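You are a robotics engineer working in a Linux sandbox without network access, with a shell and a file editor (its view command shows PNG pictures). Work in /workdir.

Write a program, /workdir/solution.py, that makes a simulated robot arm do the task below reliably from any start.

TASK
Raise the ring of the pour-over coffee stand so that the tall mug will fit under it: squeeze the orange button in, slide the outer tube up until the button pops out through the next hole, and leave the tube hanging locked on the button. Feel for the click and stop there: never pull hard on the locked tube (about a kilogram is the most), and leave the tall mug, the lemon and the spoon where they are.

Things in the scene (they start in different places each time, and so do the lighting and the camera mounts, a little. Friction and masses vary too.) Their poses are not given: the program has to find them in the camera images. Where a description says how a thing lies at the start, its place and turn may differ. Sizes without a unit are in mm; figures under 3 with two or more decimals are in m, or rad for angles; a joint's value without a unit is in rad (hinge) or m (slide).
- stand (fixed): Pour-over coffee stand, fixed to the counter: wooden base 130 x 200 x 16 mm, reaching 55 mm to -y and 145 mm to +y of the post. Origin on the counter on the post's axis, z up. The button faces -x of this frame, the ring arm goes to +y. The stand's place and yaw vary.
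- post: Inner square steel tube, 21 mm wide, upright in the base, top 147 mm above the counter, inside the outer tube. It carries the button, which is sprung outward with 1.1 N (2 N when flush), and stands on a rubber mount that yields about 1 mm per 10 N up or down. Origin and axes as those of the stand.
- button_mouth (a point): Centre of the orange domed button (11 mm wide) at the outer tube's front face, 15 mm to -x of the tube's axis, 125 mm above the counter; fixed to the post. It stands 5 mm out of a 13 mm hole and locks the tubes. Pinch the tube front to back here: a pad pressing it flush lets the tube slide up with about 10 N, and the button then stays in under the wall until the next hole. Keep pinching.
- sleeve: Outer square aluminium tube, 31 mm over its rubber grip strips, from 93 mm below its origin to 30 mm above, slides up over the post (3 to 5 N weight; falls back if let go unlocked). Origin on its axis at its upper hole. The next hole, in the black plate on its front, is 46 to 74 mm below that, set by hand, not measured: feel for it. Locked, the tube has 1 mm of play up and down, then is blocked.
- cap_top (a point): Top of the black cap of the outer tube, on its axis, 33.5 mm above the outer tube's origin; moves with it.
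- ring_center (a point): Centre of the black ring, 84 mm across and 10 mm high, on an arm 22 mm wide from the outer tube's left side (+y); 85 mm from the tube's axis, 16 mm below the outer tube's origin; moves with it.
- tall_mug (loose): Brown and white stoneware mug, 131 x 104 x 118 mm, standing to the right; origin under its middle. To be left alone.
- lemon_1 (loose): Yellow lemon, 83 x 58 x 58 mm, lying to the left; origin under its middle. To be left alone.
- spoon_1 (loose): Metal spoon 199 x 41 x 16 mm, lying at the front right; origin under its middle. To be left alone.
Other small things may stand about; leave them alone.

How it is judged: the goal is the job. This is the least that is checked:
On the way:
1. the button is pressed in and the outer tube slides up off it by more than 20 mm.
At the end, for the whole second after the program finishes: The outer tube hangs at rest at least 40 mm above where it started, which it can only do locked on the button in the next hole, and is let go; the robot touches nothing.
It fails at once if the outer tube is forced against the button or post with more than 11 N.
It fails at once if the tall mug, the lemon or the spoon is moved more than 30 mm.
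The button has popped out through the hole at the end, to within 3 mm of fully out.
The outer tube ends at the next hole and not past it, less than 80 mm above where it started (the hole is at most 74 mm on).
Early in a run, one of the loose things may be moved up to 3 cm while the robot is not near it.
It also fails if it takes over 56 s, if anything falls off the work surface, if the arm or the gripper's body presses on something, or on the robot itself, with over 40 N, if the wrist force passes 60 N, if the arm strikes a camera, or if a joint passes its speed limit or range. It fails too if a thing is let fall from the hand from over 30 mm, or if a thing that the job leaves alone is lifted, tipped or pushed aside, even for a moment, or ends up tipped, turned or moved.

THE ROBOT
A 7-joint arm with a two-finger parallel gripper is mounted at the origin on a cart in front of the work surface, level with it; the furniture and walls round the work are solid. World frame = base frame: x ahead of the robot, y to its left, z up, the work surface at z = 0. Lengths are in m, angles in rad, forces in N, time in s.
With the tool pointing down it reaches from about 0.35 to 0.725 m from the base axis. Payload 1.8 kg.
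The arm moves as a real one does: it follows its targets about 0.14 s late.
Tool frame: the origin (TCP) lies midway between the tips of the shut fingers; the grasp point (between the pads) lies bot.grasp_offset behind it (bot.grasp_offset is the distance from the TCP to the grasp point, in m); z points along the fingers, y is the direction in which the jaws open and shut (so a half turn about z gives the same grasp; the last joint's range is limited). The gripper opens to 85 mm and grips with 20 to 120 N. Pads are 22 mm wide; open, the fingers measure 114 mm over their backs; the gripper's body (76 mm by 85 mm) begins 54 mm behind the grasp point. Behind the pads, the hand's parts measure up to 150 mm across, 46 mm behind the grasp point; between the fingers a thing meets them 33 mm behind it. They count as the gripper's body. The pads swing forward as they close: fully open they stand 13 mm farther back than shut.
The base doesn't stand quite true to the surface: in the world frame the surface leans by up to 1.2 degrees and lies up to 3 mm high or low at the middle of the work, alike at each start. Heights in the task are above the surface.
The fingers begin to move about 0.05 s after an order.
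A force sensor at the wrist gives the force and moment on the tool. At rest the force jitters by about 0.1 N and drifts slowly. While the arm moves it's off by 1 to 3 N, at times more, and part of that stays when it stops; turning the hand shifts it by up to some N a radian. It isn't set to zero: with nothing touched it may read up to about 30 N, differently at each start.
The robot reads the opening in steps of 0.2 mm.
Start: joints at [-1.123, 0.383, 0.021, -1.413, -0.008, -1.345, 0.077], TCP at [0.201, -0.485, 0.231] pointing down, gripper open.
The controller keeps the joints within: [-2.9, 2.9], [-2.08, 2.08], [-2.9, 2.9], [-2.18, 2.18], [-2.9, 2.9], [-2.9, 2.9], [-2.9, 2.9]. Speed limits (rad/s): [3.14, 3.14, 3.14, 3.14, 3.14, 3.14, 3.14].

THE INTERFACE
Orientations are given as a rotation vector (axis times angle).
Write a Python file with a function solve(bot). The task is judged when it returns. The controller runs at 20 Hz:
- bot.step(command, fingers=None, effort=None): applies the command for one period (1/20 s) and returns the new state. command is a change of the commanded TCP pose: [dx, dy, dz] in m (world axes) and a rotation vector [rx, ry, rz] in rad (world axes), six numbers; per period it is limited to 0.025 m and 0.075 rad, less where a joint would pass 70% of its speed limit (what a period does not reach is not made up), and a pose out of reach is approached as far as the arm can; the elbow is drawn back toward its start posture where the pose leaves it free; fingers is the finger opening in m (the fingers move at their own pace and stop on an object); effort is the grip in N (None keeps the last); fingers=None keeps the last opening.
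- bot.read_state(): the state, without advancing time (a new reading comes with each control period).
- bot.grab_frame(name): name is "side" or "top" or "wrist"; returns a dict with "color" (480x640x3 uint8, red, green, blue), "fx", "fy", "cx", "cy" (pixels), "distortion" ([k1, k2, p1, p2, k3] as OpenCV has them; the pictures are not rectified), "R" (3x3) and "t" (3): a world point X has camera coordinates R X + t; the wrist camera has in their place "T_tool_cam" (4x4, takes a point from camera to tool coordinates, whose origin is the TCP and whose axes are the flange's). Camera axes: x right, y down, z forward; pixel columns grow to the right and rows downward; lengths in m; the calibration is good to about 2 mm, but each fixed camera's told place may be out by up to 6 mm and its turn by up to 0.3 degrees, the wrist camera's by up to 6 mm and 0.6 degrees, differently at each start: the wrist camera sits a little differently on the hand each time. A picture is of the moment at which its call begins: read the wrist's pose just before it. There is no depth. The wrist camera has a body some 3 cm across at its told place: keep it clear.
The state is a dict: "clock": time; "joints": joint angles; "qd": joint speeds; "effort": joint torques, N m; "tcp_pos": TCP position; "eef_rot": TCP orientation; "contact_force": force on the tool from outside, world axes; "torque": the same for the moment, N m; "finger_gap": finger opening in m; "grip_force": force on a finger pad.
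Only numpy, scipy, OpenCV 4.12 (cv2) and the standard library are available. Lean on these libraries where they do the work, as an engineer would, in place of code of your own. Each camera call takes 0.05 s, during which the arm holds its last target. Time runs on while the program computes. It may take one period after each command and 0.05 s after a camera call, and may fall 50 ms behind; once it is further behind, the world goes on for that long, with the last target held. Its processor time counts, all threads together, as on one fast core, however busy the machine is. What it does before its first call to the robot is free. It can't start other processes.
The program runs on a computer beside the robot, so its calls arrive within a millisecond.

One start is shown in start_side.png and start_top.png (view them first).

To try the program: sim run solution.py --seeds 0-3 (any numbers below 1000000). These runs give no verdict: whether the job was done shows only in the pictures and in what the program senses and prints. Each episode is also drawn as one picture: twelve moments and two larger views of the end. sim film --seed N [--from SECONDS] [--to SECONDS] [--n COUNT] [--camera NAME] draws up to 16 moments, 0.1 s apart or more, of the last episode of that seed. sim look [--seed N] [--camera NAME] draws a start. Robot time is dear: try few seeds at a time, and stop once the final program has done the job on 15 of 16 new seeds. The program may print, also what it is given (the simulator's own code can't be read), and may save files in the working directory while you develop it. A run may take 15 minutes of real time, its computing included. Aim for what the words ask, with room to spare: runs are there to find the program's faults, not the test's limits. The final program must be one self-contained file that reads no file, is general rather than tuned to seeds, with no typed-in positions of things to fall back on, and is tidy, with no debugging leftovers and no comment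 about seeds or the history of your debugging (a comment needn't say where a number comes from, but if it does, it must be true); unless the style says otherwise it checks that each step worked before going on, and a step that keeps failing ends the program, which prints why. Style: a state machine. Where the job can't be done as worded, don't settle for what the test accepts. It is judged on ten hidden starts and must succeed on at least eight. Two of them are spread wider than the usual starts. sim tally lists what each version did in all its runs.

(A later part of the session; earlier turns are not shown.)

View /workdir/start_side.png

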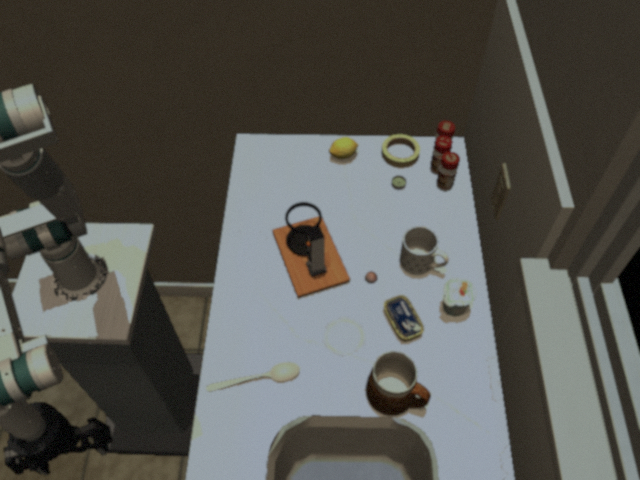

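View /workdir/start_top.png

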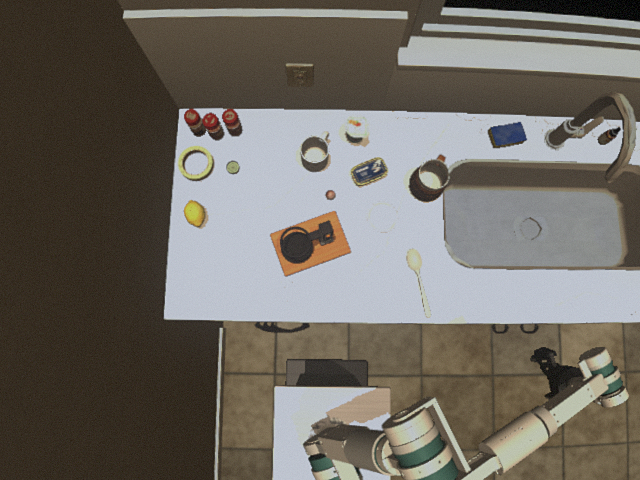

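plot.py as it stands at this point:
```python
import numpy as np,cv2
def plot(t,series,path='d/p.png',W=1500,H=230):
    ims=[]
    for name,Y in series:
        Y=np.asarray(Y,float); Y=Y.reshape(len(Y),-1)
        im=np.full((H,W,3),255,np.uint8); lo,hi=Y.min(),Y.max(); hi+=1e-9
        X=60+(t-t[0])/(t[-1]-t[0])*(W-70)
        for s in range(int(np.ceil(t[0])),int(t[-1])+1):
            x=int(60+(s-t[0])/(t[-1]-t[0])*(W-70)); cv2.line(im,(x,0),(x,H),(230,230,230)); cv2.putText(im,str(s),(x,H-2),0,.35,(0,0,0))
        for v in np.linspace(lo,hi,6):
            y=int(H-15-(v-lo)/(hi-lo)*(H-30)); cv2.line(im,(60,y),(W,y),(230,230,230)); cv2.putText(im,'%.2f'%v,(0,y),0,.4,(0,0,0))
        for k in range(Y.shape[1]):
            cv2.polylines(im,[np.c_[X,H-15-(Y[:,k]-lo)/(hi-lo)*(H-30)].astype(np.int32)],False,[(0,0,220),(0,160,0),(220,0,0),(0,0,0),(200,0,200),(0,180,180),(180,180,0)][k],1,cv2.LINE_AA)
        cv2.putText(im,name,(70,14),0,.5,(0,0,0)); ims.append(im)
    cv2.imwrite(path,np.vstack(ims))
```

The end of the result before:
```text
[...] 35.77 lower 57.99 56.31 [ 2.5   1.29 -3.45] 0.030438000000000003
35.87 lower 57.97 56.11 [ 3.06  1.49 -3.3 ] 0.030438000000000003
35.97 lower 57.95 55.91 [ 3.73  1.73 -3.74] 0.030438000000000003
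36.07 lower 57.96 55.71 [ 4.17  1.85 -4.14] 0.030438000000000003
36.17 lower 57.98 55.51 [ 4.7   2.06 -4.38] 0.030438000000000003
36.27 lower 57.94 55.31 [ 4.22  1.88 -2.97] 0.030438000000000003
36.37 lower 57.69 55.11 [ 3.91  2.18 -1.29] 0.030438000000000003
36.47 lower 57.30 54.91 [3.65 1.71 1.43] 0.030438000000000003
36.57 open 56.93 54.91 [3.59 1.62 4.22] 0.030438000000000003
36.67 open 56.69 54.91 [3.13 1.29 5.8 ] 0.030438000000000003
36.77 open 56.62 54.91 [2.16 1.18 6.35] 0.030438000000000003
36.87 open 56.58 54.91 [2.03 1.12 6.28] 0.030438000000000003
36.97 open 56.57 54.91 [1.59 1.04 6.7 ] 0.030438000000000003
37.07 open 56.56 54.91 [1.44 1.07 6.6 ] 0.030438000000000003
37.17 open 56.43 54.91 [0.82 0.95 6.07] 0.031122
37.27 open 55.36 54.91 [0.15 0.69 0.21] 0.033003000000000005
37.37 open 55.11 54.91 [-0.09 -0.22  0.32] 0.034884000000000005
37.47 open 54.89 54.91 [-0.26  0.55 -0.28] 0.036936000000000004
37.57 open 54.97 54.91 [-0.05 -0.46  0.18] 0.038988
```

```bash
cd /workdir; cat > solution.py <<'E'
"""Raise the ring of the pour-over coffee stand to its next hole.

States: FIND -> SURVEY -> APPROACH -> PINCH -> UNLOCK -> SLIDE -> SEAT -> RELEASE -> VERIFY.

The stand is found in the top camera, then measured by fitting its outline to several
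wrist pictures. The hand pinches the tube from above, one pad over the button, and lifts
while it yields to sideways forces. The click is felt as a dip in the pull: the dome
pushes the tube up as it enters the hole, and the pull returns once the button is out.

Units are m, rad, N and s. Poses are 4x4 matrices.
"""
import cv2
import numpy as np
from scipy.ndimage import gaussian_filter1d, map_coordinates
from scipy.optimize import least_squares
from scipy.spatial.transform import Rotation

DT = 0.05
DEADLINE = 54.0
TRIES = 3

# The stand, in its own frame.
BASE_HALF = (0.065, 0.100)
BASE_CENTRE_Y = 0.045
BASE_TOP = 0.016
TUBE_WIDTH = 0.031
CAP_TOP = 0.1585
BUTTON_Z = 0.125
BUTTON_DOME = np.array([[-0.0175, 0.0, BUTTON_Z]])
HOLE_NEAREST, HOLE_FARTHEST = 0.046, 0.074

# The grasp.
HOVER_Z = 0.190             # TCP height over the stand, clear of the cap
GRASP_ABOVE_BUTTON = 0.006  # keeps the palm off the cap, with the pad over the button
OPENING = 0.060
GRIP = 70.0
MAX_SPIN = 2.6              # turn of the hand from the radial direction

# Feeling the way up.
UNLOCK_RISE = 0.009         # the button is under the wall by this rise
UNLOCK_PULL = 12.5          # most pull while unlocking, the tube's weight included
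CLICK_LEAD = 0.011          # the pull starts to ease up to this far before the hole
CLICK_DIP = 1.8             # easing of the pull that announces the hole
BLOCK_PULL = 2.0            # pull beyond that of sliding which means the tube is blocked
SEAT_RELIEF = 3.5           # drop in the pull that shows the button carries the tube
SEAT_TRAVEL = 0.005


class StepFailed(Exception):
    """A step did not work; `resume` is the state to try again from, if there is one."""

    def __init__(self, why, resume=None):
        super().__init__(why)
        self.resume = resume


# ------------------------------------------------------------------------- geometry

def pose(position=(0, 0, 0), rotvec=(0, 0, 0)):
    matrix = np.eye(4)
    matrix[:3, :3] = Rotation.from_rotvec(rotvec).as_matrix()
    matrix[:3, 3] = position
    return matrix


def difference(target, start):
    """Shift and rotation vector, in world axes, from one pose to another."""
    turn = Rotation.from_matrix(target[:3, :3] @ start[:3, :3].T)
    return np.r_[target[:3, 3] - start[:3, 3], turn.as_rotvec()]


def hand_pose(position, yaw, lean=0.0):
    """The tool pointing down with its x axis at `yaw`, leaning about its y axis."""
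    return pose(position, Rotation.from_euler("ZXY", [yaw, np.pi, lean]).as_rotvec())


def wrap(angle):
    return (angle + np.pi) % (2 * np.pi) - np.pi


# --------------------------------------------------------------------------- vision

def camera_matrix(frame):
    return np.array([[frame["fx"], 0, frame["cx"]], [0, frame["fy"], frame["cy"]], [0, 0, 1]])


def balanced(frame):
    """The picture scaled so that the white counter is 1 in each channel."""
    image = frame["color"].astype(np.float32)
    sample = image[::8, ::8].reshape(-1, 3)
    brightness = sample.sum(axis=1)
    return image / np.median(sample[brightness >= np.percentile(brightness, 80)], axis=0)


def on_base_plane(frame, pixels):
    """World x, y of a fixed camera's pixels, at the height of the wooden base."""
    rays = cv2.undistortPoints(pixels.reshape(-1, 1, 2).astype(float),
                               camera_matrix(frame), frame["distortion"])[:, 0]
    rays = np.c_[rays, np.ones(len(rays))] @ frame["R"]
    eye = -frame["R"].T @ frame["t"]
    return (eye + rays * (BASE_TOP - eye[2]) / rays[:, 2:])[:, :2].astype(np.float32)


def find_stand(frame):
    """Rough pose of the stand from its wooden base in a fixed camera, or None."""
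    image = cv2.GaussianBlur(balanced(frame), (3, 3), 0)
    red, green, blue = cv2.split(image)
    best_error, best = 0.03, None
    for contrast in (0.2, 0.3, 0.4):
        wood = ((red - blue > contrast) & (red > 1.2 * green)).astype(np.uint8)
        wood = cv2.morphologyEx(wood, cv2.MORPH_CLOSE, np.ones((5, 5)))
        for contour in cv2.findContours(wood, cv2.RETR_EXTERNAL, cv2.CHAIN_APPROX_NONE)[0]:
            if len(contour) < 60:
                continue
            centre, (width, length), angle = cv2.minAreaRect(on_base_plane(frame, contour))
            if width > length:
                width, length, angle = length, width, angle + 90
            error = abs(width - 2 * BASE_HALF[0]) + abs(length - 2 * BASE_HALF[1])
            if error < best_error:
                best_error, best = error, (np.array(centre), np.radians(angle), contour)
    if best is None:
        return None
    centre, yaw, contour = best

    # The black ring and the mat under it mark the base's +y end.
    inside = cv2.fillConvexPoly(np.zeros(red.shape, np.uint8), cv2.convexHull(contour), 1) > 0
    dark = cv2.findNonZero((inside & (red < 0.6 * np.percentile(red[inside], 80))).astype(np.uint8))
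    if dark is None:
        return None
    if (np.median(on_base_plane(frame, dark), axis=0) - centre) @ [-np.sin(yaw), np.cos(yaw)] < 0:
        yaw += np.pi
    return pose([*centre, 0], [0, 0, yaw]) @ pose([0, -BASE_CENTRE_Y, 0])


def outline(centre_y, half, top, bottom, eye, count):
    """Points and outward normals on the silhouette of an upright box seen from above.

    A side that faces the eye gives its lower edge, or nothing if `bottom` is None.
    """
    points, normals = [], []
    for normal in np.array([[1.0, 0], [-1, 0], [0, 1], [0, -1]]):
        middle = [0, centre_y] + normal * half
        height = bottom if (eye[:2] - middle) @ normal > 0 else top
        if height is not None:
            along = np.outer(np.linspace(-0.8, 0.8, count), np.abs(normal[::-1]) * half)
            points.append(np.c_[middle + along, np.full(count, height)])
            normals.append(np.tile([*normal, 0], (count, 1)))
    return np.vstack(points), np.vstack(normals)


class WristView:
    """A wrist picture and the pose it was taken from."""

    def __init__(self, tool, frame):
        self.camera = tool @ frame["T_tool_cam"]
        self.matrix, self.distortion = camera_matrix(frame), frame["distortion"]
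        self.red, _, self.blue = cv2.split(balanced(frame))

    def project(self, stand, mount, points):
        """Pixels of points of the stand; `mount` corrects the camera's told pose."""
        relative = np.linalg.inv(self.camera @ mount) @ stand
        return cv2.projectPoints(points, cv2.Rodrigues(relative[:3, :3])[0], relative[:3, 3].copy(),
                                 self.matrix, self.distortion)[0][:, 0]

    def edges(self, stand, mount, part, reach, rise=0.0):
        """Seek the outline of "base" or "cap" within `reach` pixels of where it should be.

        Returns the matched model points, their normals, the pixels found, and the
        normals in the picture.
        """
        eye = (np.linalg.inv(stand) @ self.camera @ mount)[:3, 3]
        if part == "base":
            points, normals = outline(BASE_CENTRE_Y, BASE_HALF, BASE_TOP, 0.0, eye, 20)
        else:
            points, normals = outline(0.0, (TUBE_WIDTH / 2,) * 2, CAP_TOP + rise, None, eye, 10)
        pixels = self.project(stand, mount, points)
        along = self.project(stand, mount, points + 1e-3 * np.cross([0, 0, 1], normals)) - pixels
        across = np.c_[-along[:, 1], along[:, 0]] / np.linalg.norm(along, axis=1)[:, None]
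        offsets = np.arange(-reach - 4, reach + 4.1, 0.5)
        lines = pixels[:, None] + offsets[:, None] * across[:, None]

        def slope(channel):
            profile = map_coordinates(channel, [lines[..., 1], lines[..., 0]], order=1, cval=np.nan)
            return 2 * np.nan_to_num(gaussian_filter1d(profile, 2, order=1, axis=1))[:, 7:-7]

        red, blue = slope(self.red), slope(self.blue)
        # Leaving the base, wood gives way to white; leaving the cap, black to anything lit.
        score = np.where(blue > 0.01, blue - red, 0) if part == "base" else red
        peak = score[:, 1:-1].argmax(axis=1) + 1
        before, at, after = (score[np.arange(len(peak)), peak + k] for k in (-1, 0, 1))
        found = (at > 0.025) & (at > np.maximum(before, after)) & (np.minimum(before, after) > 0)
        shift = offsets[peak + 7] + 0.25 * (before - after) / np.minimum(before - 2 * at + after, -1e-9)
        pixels = pixels + shift[:, None] * across
        return points[found], normals[found], pixels[found], across[found]

    def shows_button(self, stand, mount):
        centre = tuple(self.project(stand, mount, BUTTON_DOME)[0])
        red, blue = (cv2.getRectSubPix(channel, (7, 7), centre) for channel in (self.red, self.blue))
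        return np.mean((red > 1.8 * blue) & (red - blue > 0.12)) > 0.3


def fit_stand(views, rough):
    """Fit the stand's pose and the wrist camera's mount to the views; None if they disagree."""
    # Unknowns, as multiples of their spread: stand pose, mount, margins of the base and cap.
    spread = np.r_[0.02, 0.02, 0.005, 0.012, 0.012, 0.1, [0.003] * 3, [0.006] * 3, 0.001, 0.001]

    def unpack(x):
        x = x * spread
        return rough @ pose(x[0:3], x[3:6]), pose(x[6:9], x[9:12]), {"base": x[12], "cap": x[13]}

    def misses(x, matches):
        stand, mount, margin = unpack(x)
        return [((view.project(stand, mount, points + margin[part] * normals) - pixels) * across).sum(axis=1)
                for view, part, (points, normals, pixels, across) in matches]

    def residuals(x, matches, scale):
        miss = np.concatenate(misses(x, matches))
        return np.r_[np.sign(miss) * scale * np.sqrt(np.log1p((miss / scale) ** 2)), x]

    x = np.zeros(len(spread))
    for reaches in ({"base": 30}, {"base": 10}, {"base": 5, "cap": 10}, {"base": 4, "cap": 4}):
        stand, mount, _ = unpack(x)
        matches = [(view, part, view.edges(stand, mount, part, reach))
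                   for view in views for part, reach in reaches.items()]
        matches = [match for match in matches if len(match[2][0])]
        if not matches:
            return None
        x = least_squares(residuals, x, args=(matches, max(0.5, reaches["base"] / 10)), max_nfev=10).x

    agreeing = {"base": 0, "cap": 0}
    for (_, part, _), miss in zip(matches, misses(x, matches)):
        agreeing[part] += np.sum(np.abs(miss) < 1.0)
    if agreeing["base"] < 25 * len(views) or agreeing["cap"] < 20:
        return None
    return unpack(x)[:2]


# --------------------------------------------------------------------------- motion

class Arm:
    """Keeps track of the commanded pose and of the force sensor's zero."""

    def __init__(self, bot):
        self.bot = bot
        self.state = bot.read_state()
        self.target = self.tool
        self.zero = self.raw_wrench

    @property
    def tool(self):
        return pose(self.state["tcp_pos"], self.state["eef_rot"])

    @property
    def raw_wrench(self):
        return np.array([self.state["contact_force"], self.state["torque"]])

    @property
    def wrench(self):
        return self.raw_wrench - self.zero

    def step(self, change=np.zeros(6), fingers=None, effort=None):
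        if self.state["clock"] > DEADLINE:
            raise StepFailed("out of time")
        self.state = self.bot.step(change, fingers, effort)
        self.target = pose(self.target[:3, 3] + change[:3], change[3:]) @ pose(-self.target[:3, 3]) @ self.target

    def wait(self, seconds, fingers=None):
        for _ in range(round(seconds / DT)):
            self.step(fingers=fingers)

    def tare(self):
        readings = []
        for _ in range(6):
            self.step()
            readings.append(self.raw_wrench)
        self.zero = np.mean(readings, axis=0)

    def move(self, goal, speed=0.4, fingers=None, max_force=np.inf):
        """Ease the command to `goal`. Returns False if a force stopped the move."""
        change = difference(goal, self.target)
        seconds = 1.5 * max(np.linalg.norm(change[:3]) / speed, np.linalg.norm(change[3:]) / 1.4, 0.3)
        phase = np.linspace(0, 1, int(np.ceil(seconds / DT)) + 1)
        for share in np.diff(phase ** 2 * (3 - 2 * phase)):
            self.step(change * share, fingers)
            if np.linalg.norm(self.wrench[0]) > max_force:
                return False
        return True

    def settle(self, goal, tolerance):
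        """Trim the command until the tool stands at `goal`. Returns the distance left."""
        self.wait(0.4)
        near = 0
        for _ in range(40):
            error = difference(goal, self.tool)
            distance = np.linalg.norm(error[:3])
            near = near + 1 if distance < tolerance and np.linalg.norm(error[3:]) < 0.005 else 0
            if near >= 4:
                break
            self.step(0.08 * error)
        self.target = goal
        return distance

    def look(self):
        self.wait(0.35)
        self.state = self.bot.read_state()
        return WristView(self.tool, self.bot.grab_frame("wrist"))


class Guide:
    """Moves the hand along the post while it yields to the tube (PI admittance, stand axes)."""

    GIVE = np.array([2.0e-4, 2.0e-4, 0.7e-4])    # m per N
    CREEP = np.array([3.0e-4, 3.0e-4, 2.0e-4])   # m/s per N
    TWIST = 0.01                                 # rad/s per N m

    def __init__(self, arm, stand):
        self.arm, self.axes = arm, stand[:3, :3]
        self.felt = np.zeros(3)

    @property
    def height(self):
        return self.arm.state["tcp_pos"] @ self.axes[:, 2]

    @property
    def pull(self):
        """Upward force of the hand on the tube."""
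        return -self.arm.wrench[0] @ self.axes[:, 2]

    def step(self, speed=None, fingers=None, effort=None):
        """Go up at `speed`; with no speed, yield along the post as well."""
        force, moment = self.arm.wrench @ self.axes
        growth = 0.5 * (force - self.felt)
        self.felt += growth
        shift = self.GIVE * growth + self.CREEP * self.felt * DT
        if speed is not None:
            shift[2] = speed * DT
        turn = [0, 0, self.TWIST * moment[2] * DT]
        self.arm.step(np.r_[self.axes @ shift, self.axes @ turn], fingers, effort)

    def back_off(self):
        """Take up the command's lead, which would otherwise go on raising the pull."""
        self.step(-0.0015 / DT)


# -------------------------------------------------------------------------- the job

class Job:
    """One method per state. Each returns the next state's name or raises StepFailed."""

    def __init__(self, bot):
        self.bot, self.arm = bot, Arm(bot)
        self.grasp_z = BUTTON_Z + GRASP_ABOVE_BUTTON - bot.grasp_offset
        self.stand = self.mount = self.guide = None
        self.hand_yaw = None        # of the tool's x axis, in the stand's frame
        self.start_height = None
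        self.sliding_pull = None
        self.raised = None
        self.grip = GRIP

    def over_stand(self, z, x=0.0):
        return self.stand @ hand_pose([x, 0, z], self.hand_yaw)

    @property
    def rise(self):
        return self.guide.height - self.start_height

    def let_go(self):
        for gap in np.arange(TUBE_WIDTH + 0.003, OPENING, 0.003):
            self.arm.step(fingers=gap)
        self.arm.wait(0.2, OPENING)

    def find(self):
        for camera in ("top", "side"):
            self.stand = find_stand(self.bot.grab_frame(camera))
            if self.stand is not None:
                return "survey"
        raise StepFailed("the stand's base is not to be seen", "find")

    def survey(self):
        """Look from several turns and leans of the hand, which also shows the camera's mount."""
        origin = self.stand[:3, 3]
        bearing = np.arctan2(origin[1], origin[0])
        yaw = np.arctan2(self.stand[1, 0], self.stand[0, 0])
        # The camera goes on the ring's side if the last joint allows it.
        self.hand_yaw = np.pi / 2 if abs(wrap(yaw + np.pi / 2 - bearing)) < MAX_SPIN else -np.pi / 2
        spin = wrap(yaw + self.hand_yaw - bearing)
        aside = 0.06 * np.sign(0.54 - np.hypot(*origin[:2])) * np.array([np.cos(bearing), np.sin(bearing), 0])

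        views = []
        for goal in (hand_pose(origin + [0, 0, 0.25], bearing - np.copysign(1.4, spin), -0.3),
                     hand_pose(origin + [0, 0, 0.25], bearing),
                     hand_pose(origin + aside + [0, 0, 0.24], bearing + spin, -0.2),
                     self.over_stand(HOVER_Z + 0.01)):
            self.arm.move(goal)
            views.append(self.arm.look())
        fitted = fit_stand(views, self.stand)
        if fitted is None:
            raise StepFailed("the stand's outline does not fit the wrist pictures", "survey")
        self.stand, self.mount = fitted
        return "approach"

    def approach(self):
        hover, grasp = self.over_stand(HOVER_Z), self.over_stand(self.grasp_z)
        self.arm.target = self.arm.tool
        self.arm.move(hover, fingers=OPENING)
        if self.arm.settle(hover, 0.0015) > 0.004:
            raise StepFailed("the hand does not come over the tube", "approach")
        self.arm.tare()
        if not self.arm.move(grasp, 0.07, max_force=5.0):
            self.arm.move(hover)
            raise StepFailed("the hand met something on its way down", "survey")
        if self.arm.settle(grasp, 0.0008) > 0.002:
            self.arm.move(hover)
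            raise StepFailed("the hand does not come to rest round the tube", "approach")
        self.arm.tare()
        return "pinch"

    def pinch(self):
        """Close slowly, so that the hand can centre itself on the tube, then squeeze."""
        self.guide = Guide(self.arm, self.stand)
        for gap in np.r_[np.linspace(OPENING, 0.042, 6), np.arange(0.041, TUBE_WIDTH - 0.002, -0.0004)]:
            self.guide.step(fingers=gap, effort=20)
        for effort in np.linspace(20, self.grip, 12):
            self.guide.step(fingers=0.0, effort=effort)
        gap = self.arm.state["finger_gap"]
        if abs(gap - TUBE_WIDTH) > 0.002 or self.arm.state["grip_force"] < self.grip / 2:
            self.let_go()
            self.arm.move(self.over_stand(HOVER_Z), 0.1)
            raise StepFailed(f"the pads are not flat on the tube (gap {gap * 1000:.1f} mm)", "survey")
        self.start_height = self.guide.height
        return "unlock"

    def unlock(self):
        """Creep up until the wall of the tube has passed over the button."""
        while self.rise < UNLOCK_RISE:
            self.guide.step(0.002)
            if self.guide.pull > UNLOCK_PULL:
                self.guide.back_off()
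                while self.guide.pull > 1.0 and self.rise > -0.001:
                    self.guide.step(-0.002)
                self.let_go()
                self.arm.move(self.over_stand(HOVER_Z), 0.1)
                self.grip = min(self.grip + 25, 120)
                raise StepFailed("the tube does not come off the button", "approach")
        return "slide"

    def slide(self):
        """Lift until the click: the pull eases, then returns. A rise in the pull stops it too."""
        if self.sliding_pull is None:
            pulls = []
            while self.rise < HOLE_NEAREST - CLICK_LEAD:
                self.guide.step(0.008)
                pulls.append(self.guide.pull)
                if pulls[-1] > UNLOCK_PULL - 2:
                    self.guide.back_off()
                    raise StepFailed("the tube jams short of where a hole can be")
            self.sliding_pull = np.median(pulls[-25:])

        extra = deepest = 0.0
        while self.rise < HOLE_FARTHEST + 0.004:
            self.guide.step(0.0035 if deepest < CLICK_DIP else 0.002)
            extra += 0.6 * (self.guide.pull - self.sliding_pull - extra)
            deepest = max(deepest, -extra)
            if extra > BLOCK_PULL:
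                self.guide.back_off()
                return "seat"
            if deepest > CLICK_DIP and extra > -0.2 * deepest:
                for _ in range(3):
                    self.guide.step(0.002)
                return "seat"
        return "seat"

    def seat(self):
        """Lower the tube until the button takes its weight, which proves the lock."""
        top = self.rise
        while self.guide.pull > self.sliding_pull - SEAT_RELIEF:
            self.guide.step(-0.0015)
            if self.rise < top - SEAT_TRAVEL:
                raise StepFailed("the button does not carry the tube", "slide")
        self.raised = self.rise
        return "release"

    def release(self):
        self.let_go()
        if self.arm.state["finger_gap"] < OPENING - 0.005:
            raise StepFailed("the fingers do not open", "release")
        if not self.arm.move(self.over_stand(HOVER_Z + self.raised), 0.1, max_force=8.0):
            raise StepFailed("the hand caught on something on its way up")
        return "verify"

    def verify(self):
        """From the front, see that the cap has stayed up and that the button is out."""
        self.arm.move(self.over_stand(HOVER_Z + self.raised, x=-0.06), 0.2)
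        view = self.arm.look()
        if len(view.edges(self.stand, self.mount, "cap", 7, self.raised)[0]) < 10:
            raise StepFailed("the cap is not seen at its new height", "verify")
        if not view.shows_button(self.stand, self.mount):
            raise StepFailed("the button is not seen in the hole", "verify")
        print(f"Done: the tube hangs locked {self.raised * 1000:.0f} mm higher.")
        return None


def solve(bot):
    job, state, failures = Job(bot), "find", {}
    while state is not None:
        try:
            state = getattr(job, state)()
        except StepFailed as failure:
            failures[state] = failures.get(state, 0) + 1
            if failure.resume is None or failures[state] >= TRIES:
                print(f"Stopped in {state}: {failure}.")
                return
            print(f"Trying again after {state}: {failure}.")
            state = failure.resume
E
cat > tail.py <<'E'

import pickle as _pk, time as _tm, functools as _ft
_solve=solve
def solve(bot):
    log=[];frames=[];cur={'ph':'','job':None};cum=np.zeros(6)
    class B:
        grasp_offset=bot.grasp_offset
        def read_state(s): return bot.read_state()
        def grab_frame(s,n):
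            st=bot.read_state(); f=bot.grab_frame(n); frames.append((n,st,f)); return f
        def step(s,c,f=None,e=None):
            st=bot.step(c,f,e); cum[:]+=c; log.append(dict(st,cmd=cum.copy(),ph=cur['ph'],zero=cur['job'].arm.zero)); return st
    def wrapm(n):
        m=getattr(Job,n)
        def g(self):
            cur['ph']=n;cur['job']=self; return m(self)
        setattr(Job,n,g)
    for n in 'find survey approach pinch unlock slide seat release verify'.split(): wrapm(n)
    try: _solve(B())
    finally:
        j=cur['job']; _pk.dump(dict(log=log,frames=frames,stand=j.stand,mount=j.mount,raised=j.raised,sp=j.sliding_pull,h0=j.start_height),open('d/r_%d.pkl'%(_tm.time()*1000),'wb'))
    np.set_printoptions(precision=1,suppress=True)
    A=j.stand[:3,:3]; print('stand',j.stand[:3,3]*1e3,'yaw %.1f'%np.degrees(np.arctan2(A[1,0],A[0,0])),'up',np.round(np.degrees(A[:2,2]),2).tolist(),'mount',j.mount[:3,3]*1e3,'slide %.1f'%(j.sliding_pull or 0))
    for n in 'pinch unlock slide seat release'.split():
        L=[l for l in log if l['ph']==n]
        if not L: continue
        if n=='release': L=L[:10]
        F=np.array([(l['contact_force']-l['zero'][0])@A for l in L]); p=(L[-1]['tcp_pos']-j.stand[:3,3])@A*1e3
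        print('%-8s t %.1f pull %.1f..%.1f lat %.1f'%(n,L[-1]['clock'],-F[:,2].max(),-F[:,2].min(),np.hypot(F[:,0],F[:,1]).max()),p,'gap %.1f'%(L[-1]['finger_gap']*1e3))
E
cat > show.py <<'E'
import cv2,numpy as np,pickle,glob,sys
from plot import plot
D=pickle.load(open(sorted(glob.glob('d/r_*'))[-int(sys.argv[1]) if len(sys.argv)>1 else -1],'rb')); M=D['stand']
l=D['log']; a=min(i for i,x in enumerate(l) if x['ph']=='pinch'); k=max(i for i,x in enumerate(l) if x['ph']=='seat')+12; l=l[a-20:k]
g=lambda k:np.array([x[k] for x in l]); A=M[:3,:3]
p=(g('tcp_pos')-M[:3,3])@A*1e3; c=(g('cmd')[:,:3]-g('cmd')[20,:3])@A*1e3+p[20]
plot(g('clock'),[('xy',p[:,:2]),('z',p[:,2]),('cmd-p',c-p),('F',(g('contact_force')-g('zero')[:,0])@A),('M',(g('torque')-g('zero')[:,1])@A)],H=220)
im=[f['color'][...,::-1] for n,_,f in D['frames']][:6]
cv2.imwrite('d/m.png',np.vstack([np.hstack(im[i:i+3]) for i in (0,3)]))
E
python3 - <<'E'
import solution as S,pickle,glob,cv2,numpy as np
np.set_printoptions(precision=3,suppress=True)
t,s,o,l=pickle.load(open(sorted(glob.glob('d/p1_*'))[-1],'rb'))
for f in (t,s): M=S.find_stand(f); print(M[:3,3],np.degrees(np.arctan2(M[1,0],M[0,0])))
for i in range(1,7):
    M=S.find_stand(dict(t,color=cv2.imread(f'pics/look_{i}.png')[...,::-1])); print(M[:3,3],np.degrees(np.arctan2(M[1,0],M[0,0])))
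import time;t0=time.time()
print(S.fit_stand([S.WristView(S.pose(a['tcp_pos'],a['eef_rot']),f) for a,f in (o[1],o[2],o[5],o[6])],S.find_stand(t)),time.time()-t0)
E
```

```text
[0.484 0.151 0.   ] 25.756486892700195
[0.492 0.134 0.   ] 25.304550170898438
[0.484 0.151 0.   ] 25.756486892700195
[ 0.461 -0.01   0.   ] -23.16093444824221
[ 0.586 -0.08   0.   ] 4.739005088806153
[0.545 0.046 0.   ] -21.110298156738327
[0.559 0.055 0.   ] -11.289024353027353
[ 0.44  -0.064  0.   ] -9.272712707519563
(array([[ 0.895, -0.446, -0.013,  0.487],
       [ 0.446,  0.895,  0.01 ,  0.144],
       [ 0.008, -0.015,  1.   , -0.005],
       [ 0.   ,  0.   ,  0.   ,  1.   ]]), array([[ 1.   , -0.003,  0.002,  0.004],
       [ 0.003,  1.   , -0.002, -0.001],
       [-0.002,  0.002,  1.   , -0.   ],
       [ 0.   ,  0.   ,  0.   ,  1.   ]])) 0.4103376865386963
```

```bash
cd /workdir; cat solution.py tail.py > dev.py; sim run dev.py --seeds 3-4; python3 show.py
```

View /workdir/d/p.png

View /workdir/d/m.png

```text
seed 3: ran (40.6 s, 0.2 s of it while the program computed)
  peaks (forces smoothed over 0.04 s; joint_speed as a share of its limit): {'wrist_N': 10.14, 'joint_speed': 0.39}
  printed:
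    Done: the tube hangs locked 71 mm higher.
    stand [602.2 -71.4  -0.9] yaw 4.8 up [-0.65, 0.42] mount [-0.5  0.8 -0.5] slide 5.2
    pinch    t 15.8 pull -1.0..0.5 lat 1.8 [  0.6   0.1 112.8] gap 30.1
    unlock   t 20.4 pull -1.0..10.2 lat 2.6 [  0.6   0.1 121.9] gap 30.1
    slide    t 35.0 pull 0.3..5.9 lat 1.3 [  0.2   0.2 184.1] gap 30.1
    seat     t 36.6 pull 1.7..5.0 lat 2.7 [  0.3   0.2 183.7] gap 30.1
    release  t 37.1 pull -0.3..1.3 lat 1.2 [  0.5  -0.  183.7] gap 57.8
seed 4: ran (36.03 s, 0.18 s of it while the program computed)
  peaks (forces smoothed over 0.04 s; joint_speed as a share of its limit): {'wrist_N': 10.5, 'joint_speed': 0.37}
  printed:
    Done: the tube hangs locked 56 mm higher.
    stand [591.4  41.3  -4. ] yaw -23.8 up [-0.81, 0.35] mount [ 0.4  3.1 -5.1] slide 5.6
    pinch    t 14.8 pull -0.9..0.5 lat 1.8 [  0.5  -0.1 112.7] gap 30.1
    unlock   t 19.5 pull -1.1..10.6 lat 2.5 [  0.5  -0.  121.8] gap 30.1
    slide    t 30.2 pull 0.3..6.7 lat 1.5 [  0.4   0.  169.9] gap 30.1
    seat     t 32.0 pull 1.7..5.8 lat 3.2 [  0.4   0.  169.1] gap 30.1
    release  t 32.5 pull -0.4..1.3 lat 1.1 [  0.8  -0.5 169.1] gap 57.8
seed 3 drawn, picture: /workdir/pics/film_5_3.png
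seed 4 drawn, picture: /workdir/pics/film_5_4.png
2 run
```

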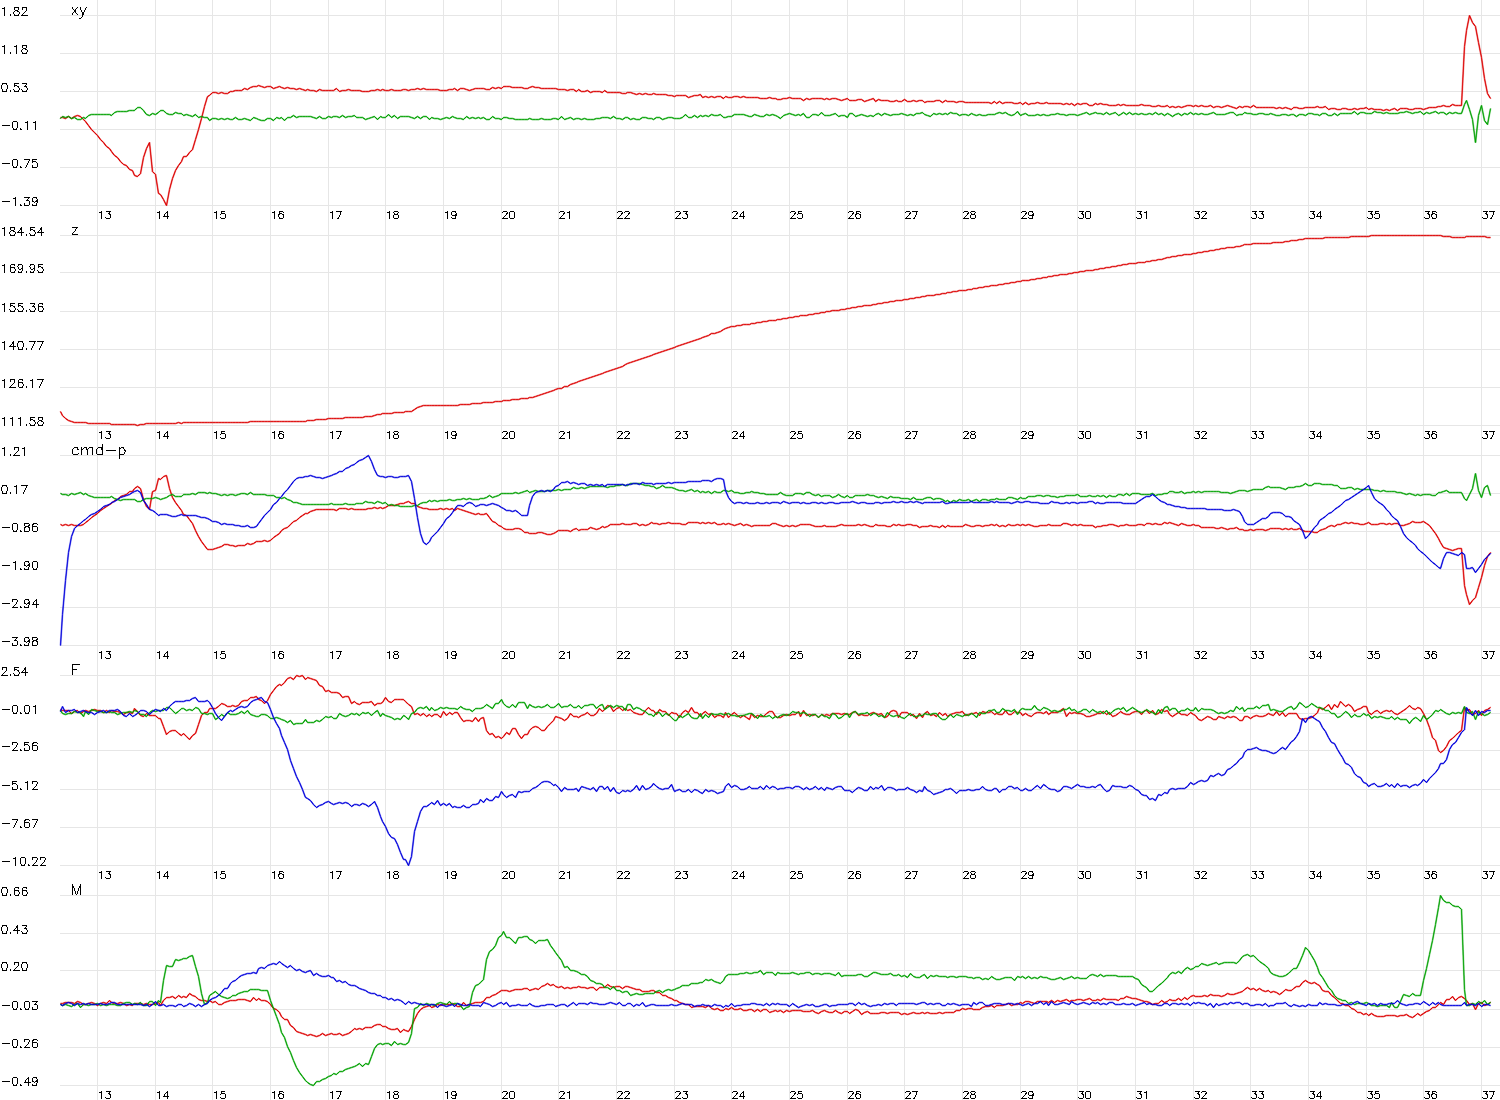

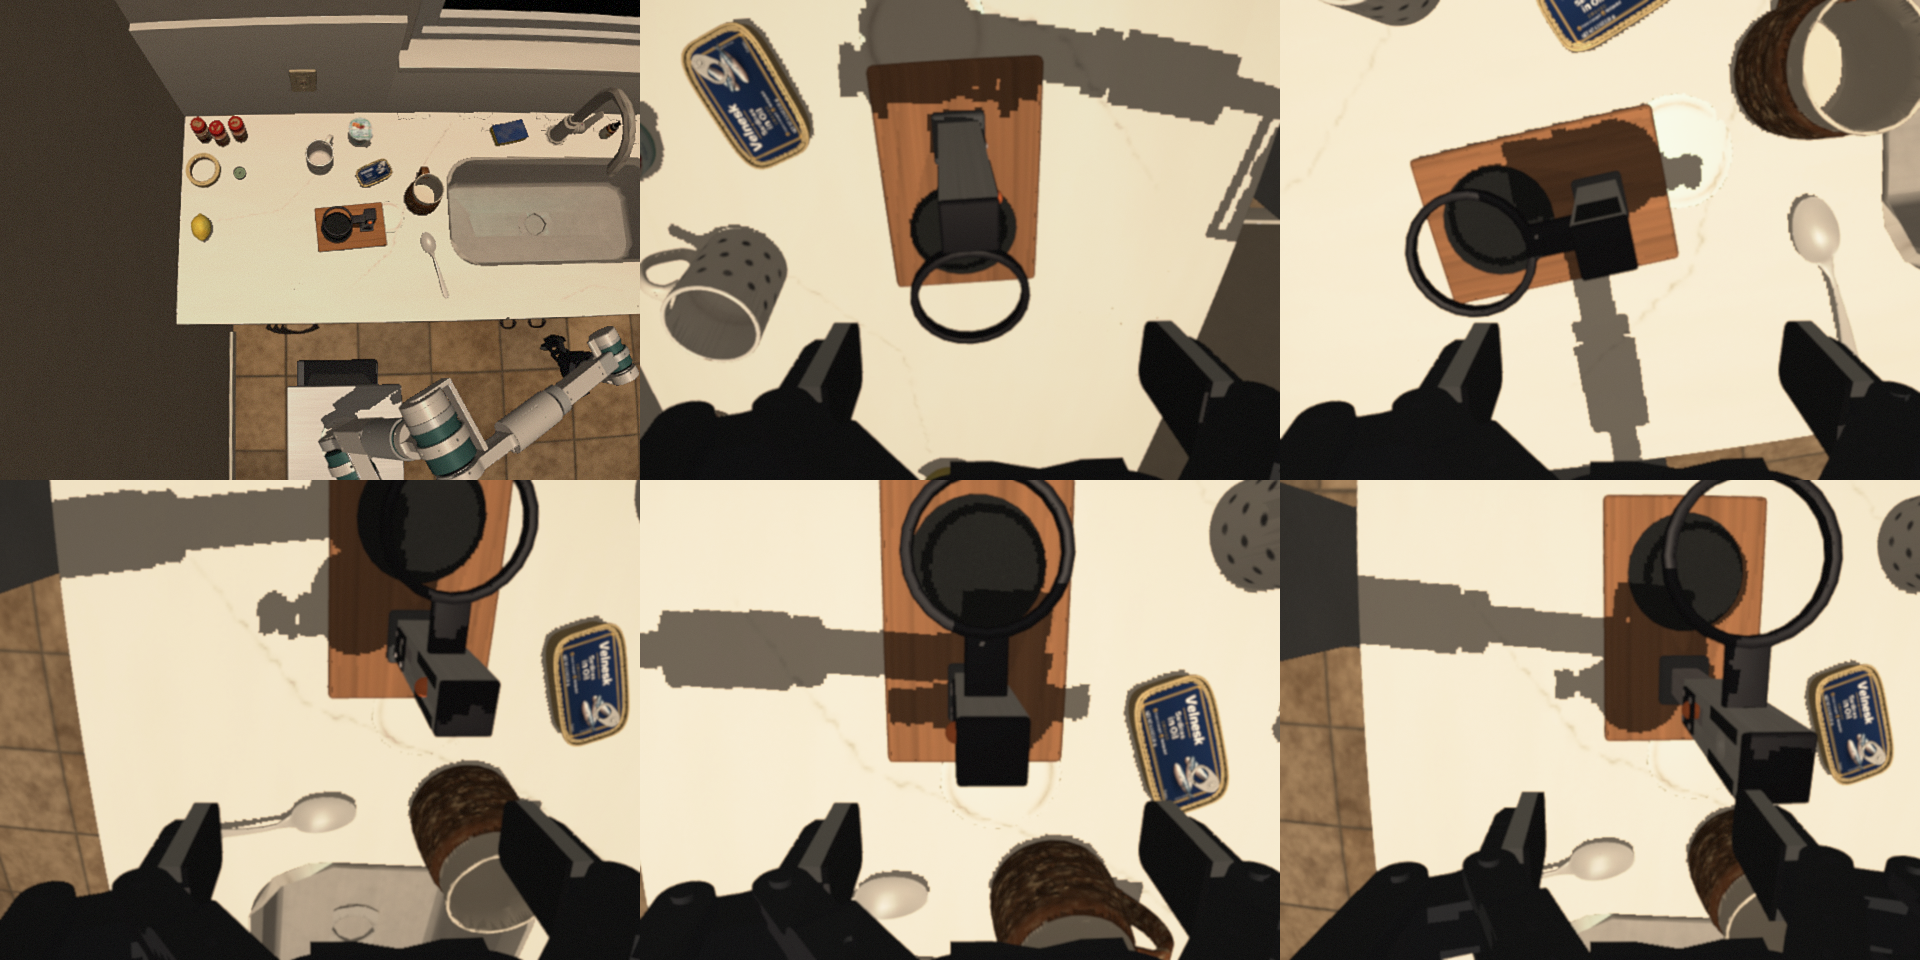

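```bash
cd /workdir; python3 - <<'E'
s=open('solution.py').read()
s=s.replace("""CLICK_DIP = 1.8             # easing of the pull that announces the hole
""","""HOLE_NEAR_DIP = 1.3         # easing of the pull that announces the hole
CLICK_DIP = 3.2             # easing that only the button popping out can cause
CLICK_OVERRUN = 0.0004      # on into the tube's play, to leave the button free to come right out
""")
a=s.index("        extra = deepest = 0.0"); b=s.index("    def seat(self)")
s=s[:a]+'''        extra = deepest = 0.0
        stop_at = HOLE_FARTHEST + 0.004
        while self.rise < stop_at:
            self.guide.step(0.0035 if deepest < HOLE_NEAR_DIP else 0.002)
            extra += 0.6 * (self.guide.pull - self.sliding_pull - extra)
            deepest = max(deepest, -extra)
            if extra > BLOCK_PULL:
                self.guide.back_off()
                break
            if deepest > CLICK_DIP and extra > -0.2 * deepest:
                stop_at = min(stop_at, self.rise + CLICK_OVERRUN)
        return "seat"

'''+s[b:]
open('solution.py','w').write(s)
E
cat solution.py tail.py | sed 's/^GRIP = 70.0/GRIP = 115.0/' > dev.py; sim run dev.py --seeds 4; python3 show.py
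```

View /workdir/d/p.png

```text
seed 4: ran (36.48 s, 0.18 s of it while the program computed)
  peaks (forces smoothed over 0.04 s; joint_speed as a share of its limit): {'wrist_N': 10.27, 'joint_speed': 0.37}
  printed:
    Done: the tube hangs locked 56 mm higher.
    stand [591.4  41.3  -4. ] yaw -23.8 up [-0.81, 0.35] mount [ 0.4  3.1 -5.1] slide 5.7
    pinch    t 14.8 pull -1.5..0.5 lat 1.8 [  0.6  -0.1 112.8] gap 29.6
    unlock   t 19.6 pull -1.6..10.5 lat 2.5 [  0.6  -0.  121.9] gap 29.4
    slide    t 30.4 pull 0.9..6.7 lat 1.1 [  0.4   0.  170.1] gap 29.4
    seat     t 32.4 pull 1.9..5.8 lat 2.3 [  0.4   0.  169.3] gap 29.4
    release  t 32.9 pull -0.7..2.0 lat 0.6 [  0.5   0.4 169.1] gap 57.8
seed 4 drawn, picture: /workdir/pics/film_6_4.png
1 run
```

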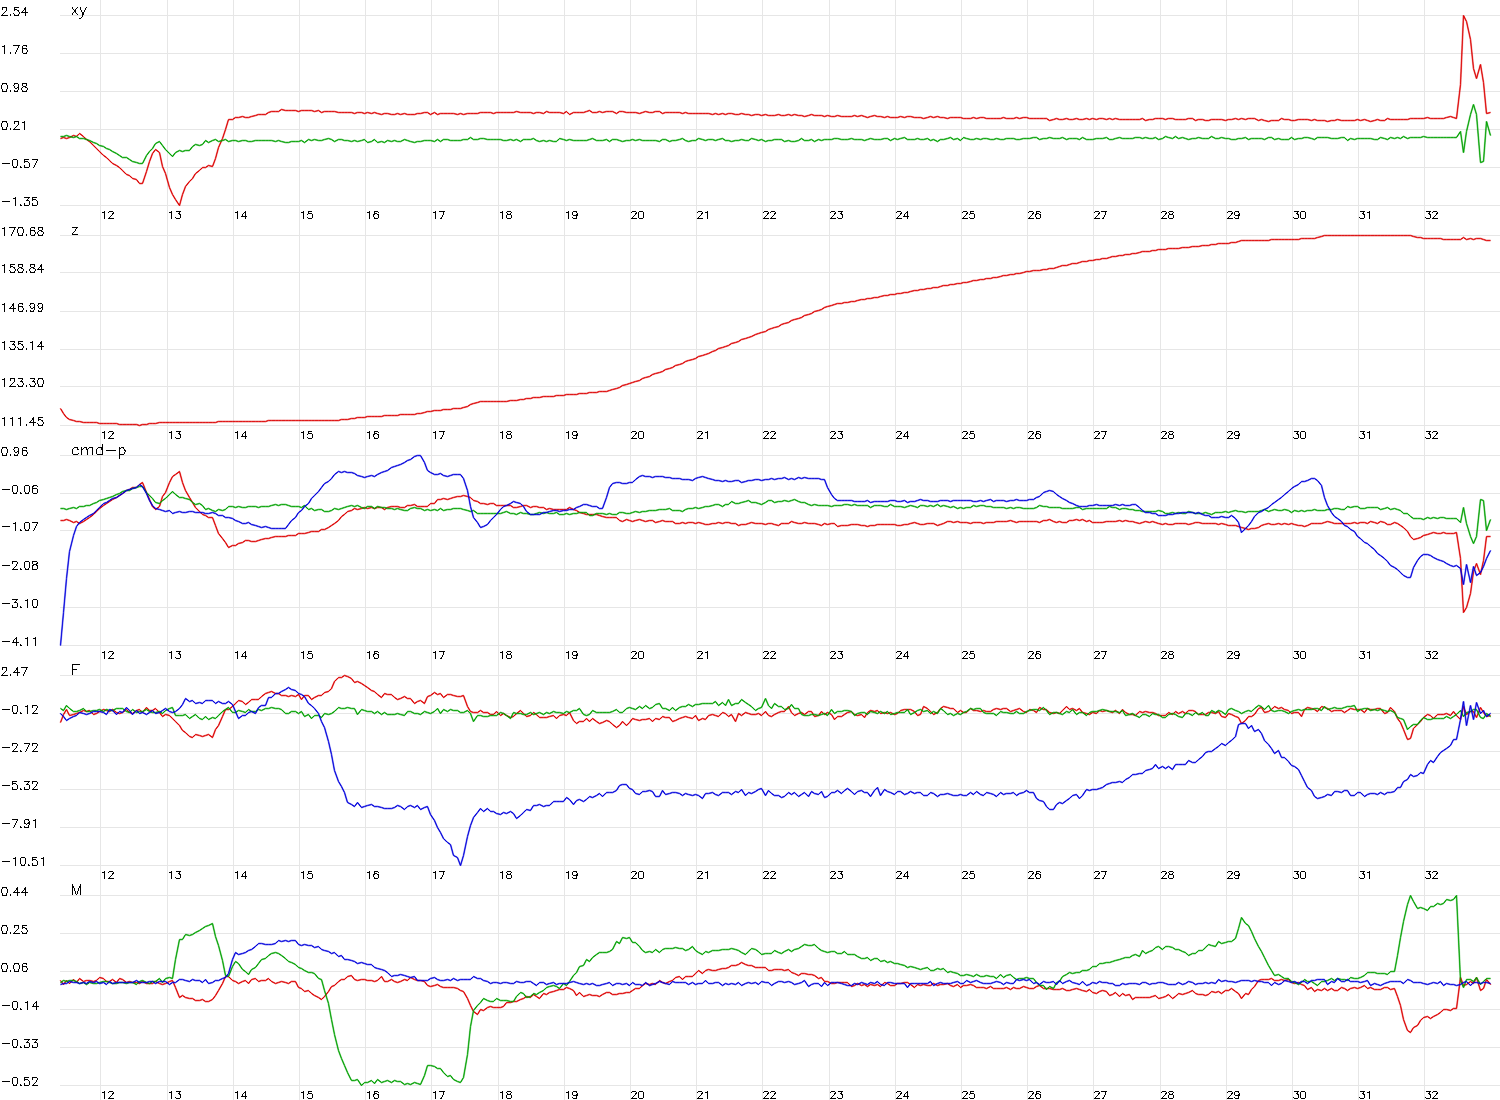

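```bash
cd /workdir; sed -i 's/^BLOCK_PULL = 2.0 /BLOCK_PULL = 2.5 /' solution.py
for s in $(seq 10 69); do sim look --seed $s --camera top | sed "s/picture:/$s/"; done > d/looks.txt
python3 - <<'E'
import solution as S,pickle,glob,cv2,numpy as np
t,s,o,l=pickle.load(open(sorted(glob.glob('d/p1_*'))[-1],'rb'))
ims=[]
for ln in open('d/looks.txt'):
    sd,p=ln.split(); im=cv2.imread(p); M=S.find_stand(dict(t,color=im[...,::-1]))
    c=im[120:340,190:450].copy(); cv2.putText(c,sd,(2,20),0,.7,(255,0,0),2)
    if M is None: print(sd,None)
    else:
        print(sd,np.round(M[:2,3],2),round(np.degrees(np.arctan2(M[1,0],M[0,0]))),end=' | ')
        P=np.array([[-.065,-.055,.016,1],[.065,-.055,.016,1],[0,.145,.016,1]])@M.T
        uv=cv2.projectPoints(P[:,:3].copy(),cv2.Rodrigues(t['R'])[0],t['t'],S.camera_matrix(t),t['distortion'])[0][:,0]-[190,120]
        cv2.polylines(c,[uv.round().astype(np.int32)],True,(0,255,0))
    ims.append(cv2.resize(c,(195,165)))
cv2.imwrite('d/m.png',np.vstack([np.hstack(ims[i:i+10]) for i in range(0,60,10)]))
E
```

View /workdir/d/m.png

```text
10 [ 0.59 -0.05] -14 | 11 [0.44 0.  ] -29 | 12 [0.57 0.13] -20 | 13 [0.61 0.13] -13 | 14 [ 0.58 -0.11] 20 | 15 [0.56 0.05] -30 | 16 [0.48 0.03] -11 | 17 [ 0.56 -0.03] -7 | 18 [0.42 0.12] -28 | 19 [0.41 0.2 ] -26 | 20 [0.52 0.05] 1 | 21 [0.57 0.06] -25 | 22 [ 0.4  -0.13] 6 | 23 [0.43 0.12] -19 | 24 [0.49 0.05] -1 | 25 [ 0.49 -0.04] -4 | 26 [0.61 0.03] 9 | 27 [0.61 0.03] -12 | 28 [0.52 0.08] -23 | 29 [ 0.55 -0.01] -16 | 30 [ 0.51 -0.08] 3 | 31 [ 0.59 -0.02] 2 | 32 [ 0.57 -0.05] -7 | 33 [0.4  0.16] -21 | 34 [0.43 0.17] 9 | 35 [ 0.58 -0.03] 26 | 36 [ 0.49 -0.11] -9 | 37 [0.56 0.04] 11 | 38 [ 0.51 -0.1 ] 1 | 39 [ 0.61 -0.02] -11 | 40 [0.51 0.08] -34 | 41 [0.57 0.17] 17 | 42 [0.5  0.14] 6 | 43 [ 0.6  -0.16] 20 | 44 [ 0.48 -0.1 ] 26 | 45 [ 0.48 -0.03] 18 | 46 [ 0.61 -0.08] 7 | 47 [ 0.57 -0.02] -28 | 48 [0.55 0.09] 13 | 49 [ 0.46 -0.06] 4 | 50 [0.53 0.08] 25 | 51 [ 0.61 -0.05] -12 | 52 [0.52 0.14] -26 | 53 [0.57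 0.14] 15 | 54 [ 0.56 -0.05] 6 | 55 [0.56 0.04] -9 | 56 [ 0.56 -0.09] 17 | 57 [0.48 0.09] -14 | 58 [0.51 0.04] -18 | 59 [0.44 0.03] 0 | 60 [ 0.47 -0.14] 26 | 61 [0.62 0.17] 10 | 62 [0.48 0.13] -16 | 63 [0.49 0.23] -1 | 64 [0.62 0.1 ] -17 | 65 [ 0.58 -0.03] -13 | 66 [0.51 0.11] 6 | 67 [ 0.45 -0.11] -13 | 68 [0.43 0.04] 4 | 69 [0.53 0.15] 13 |
```

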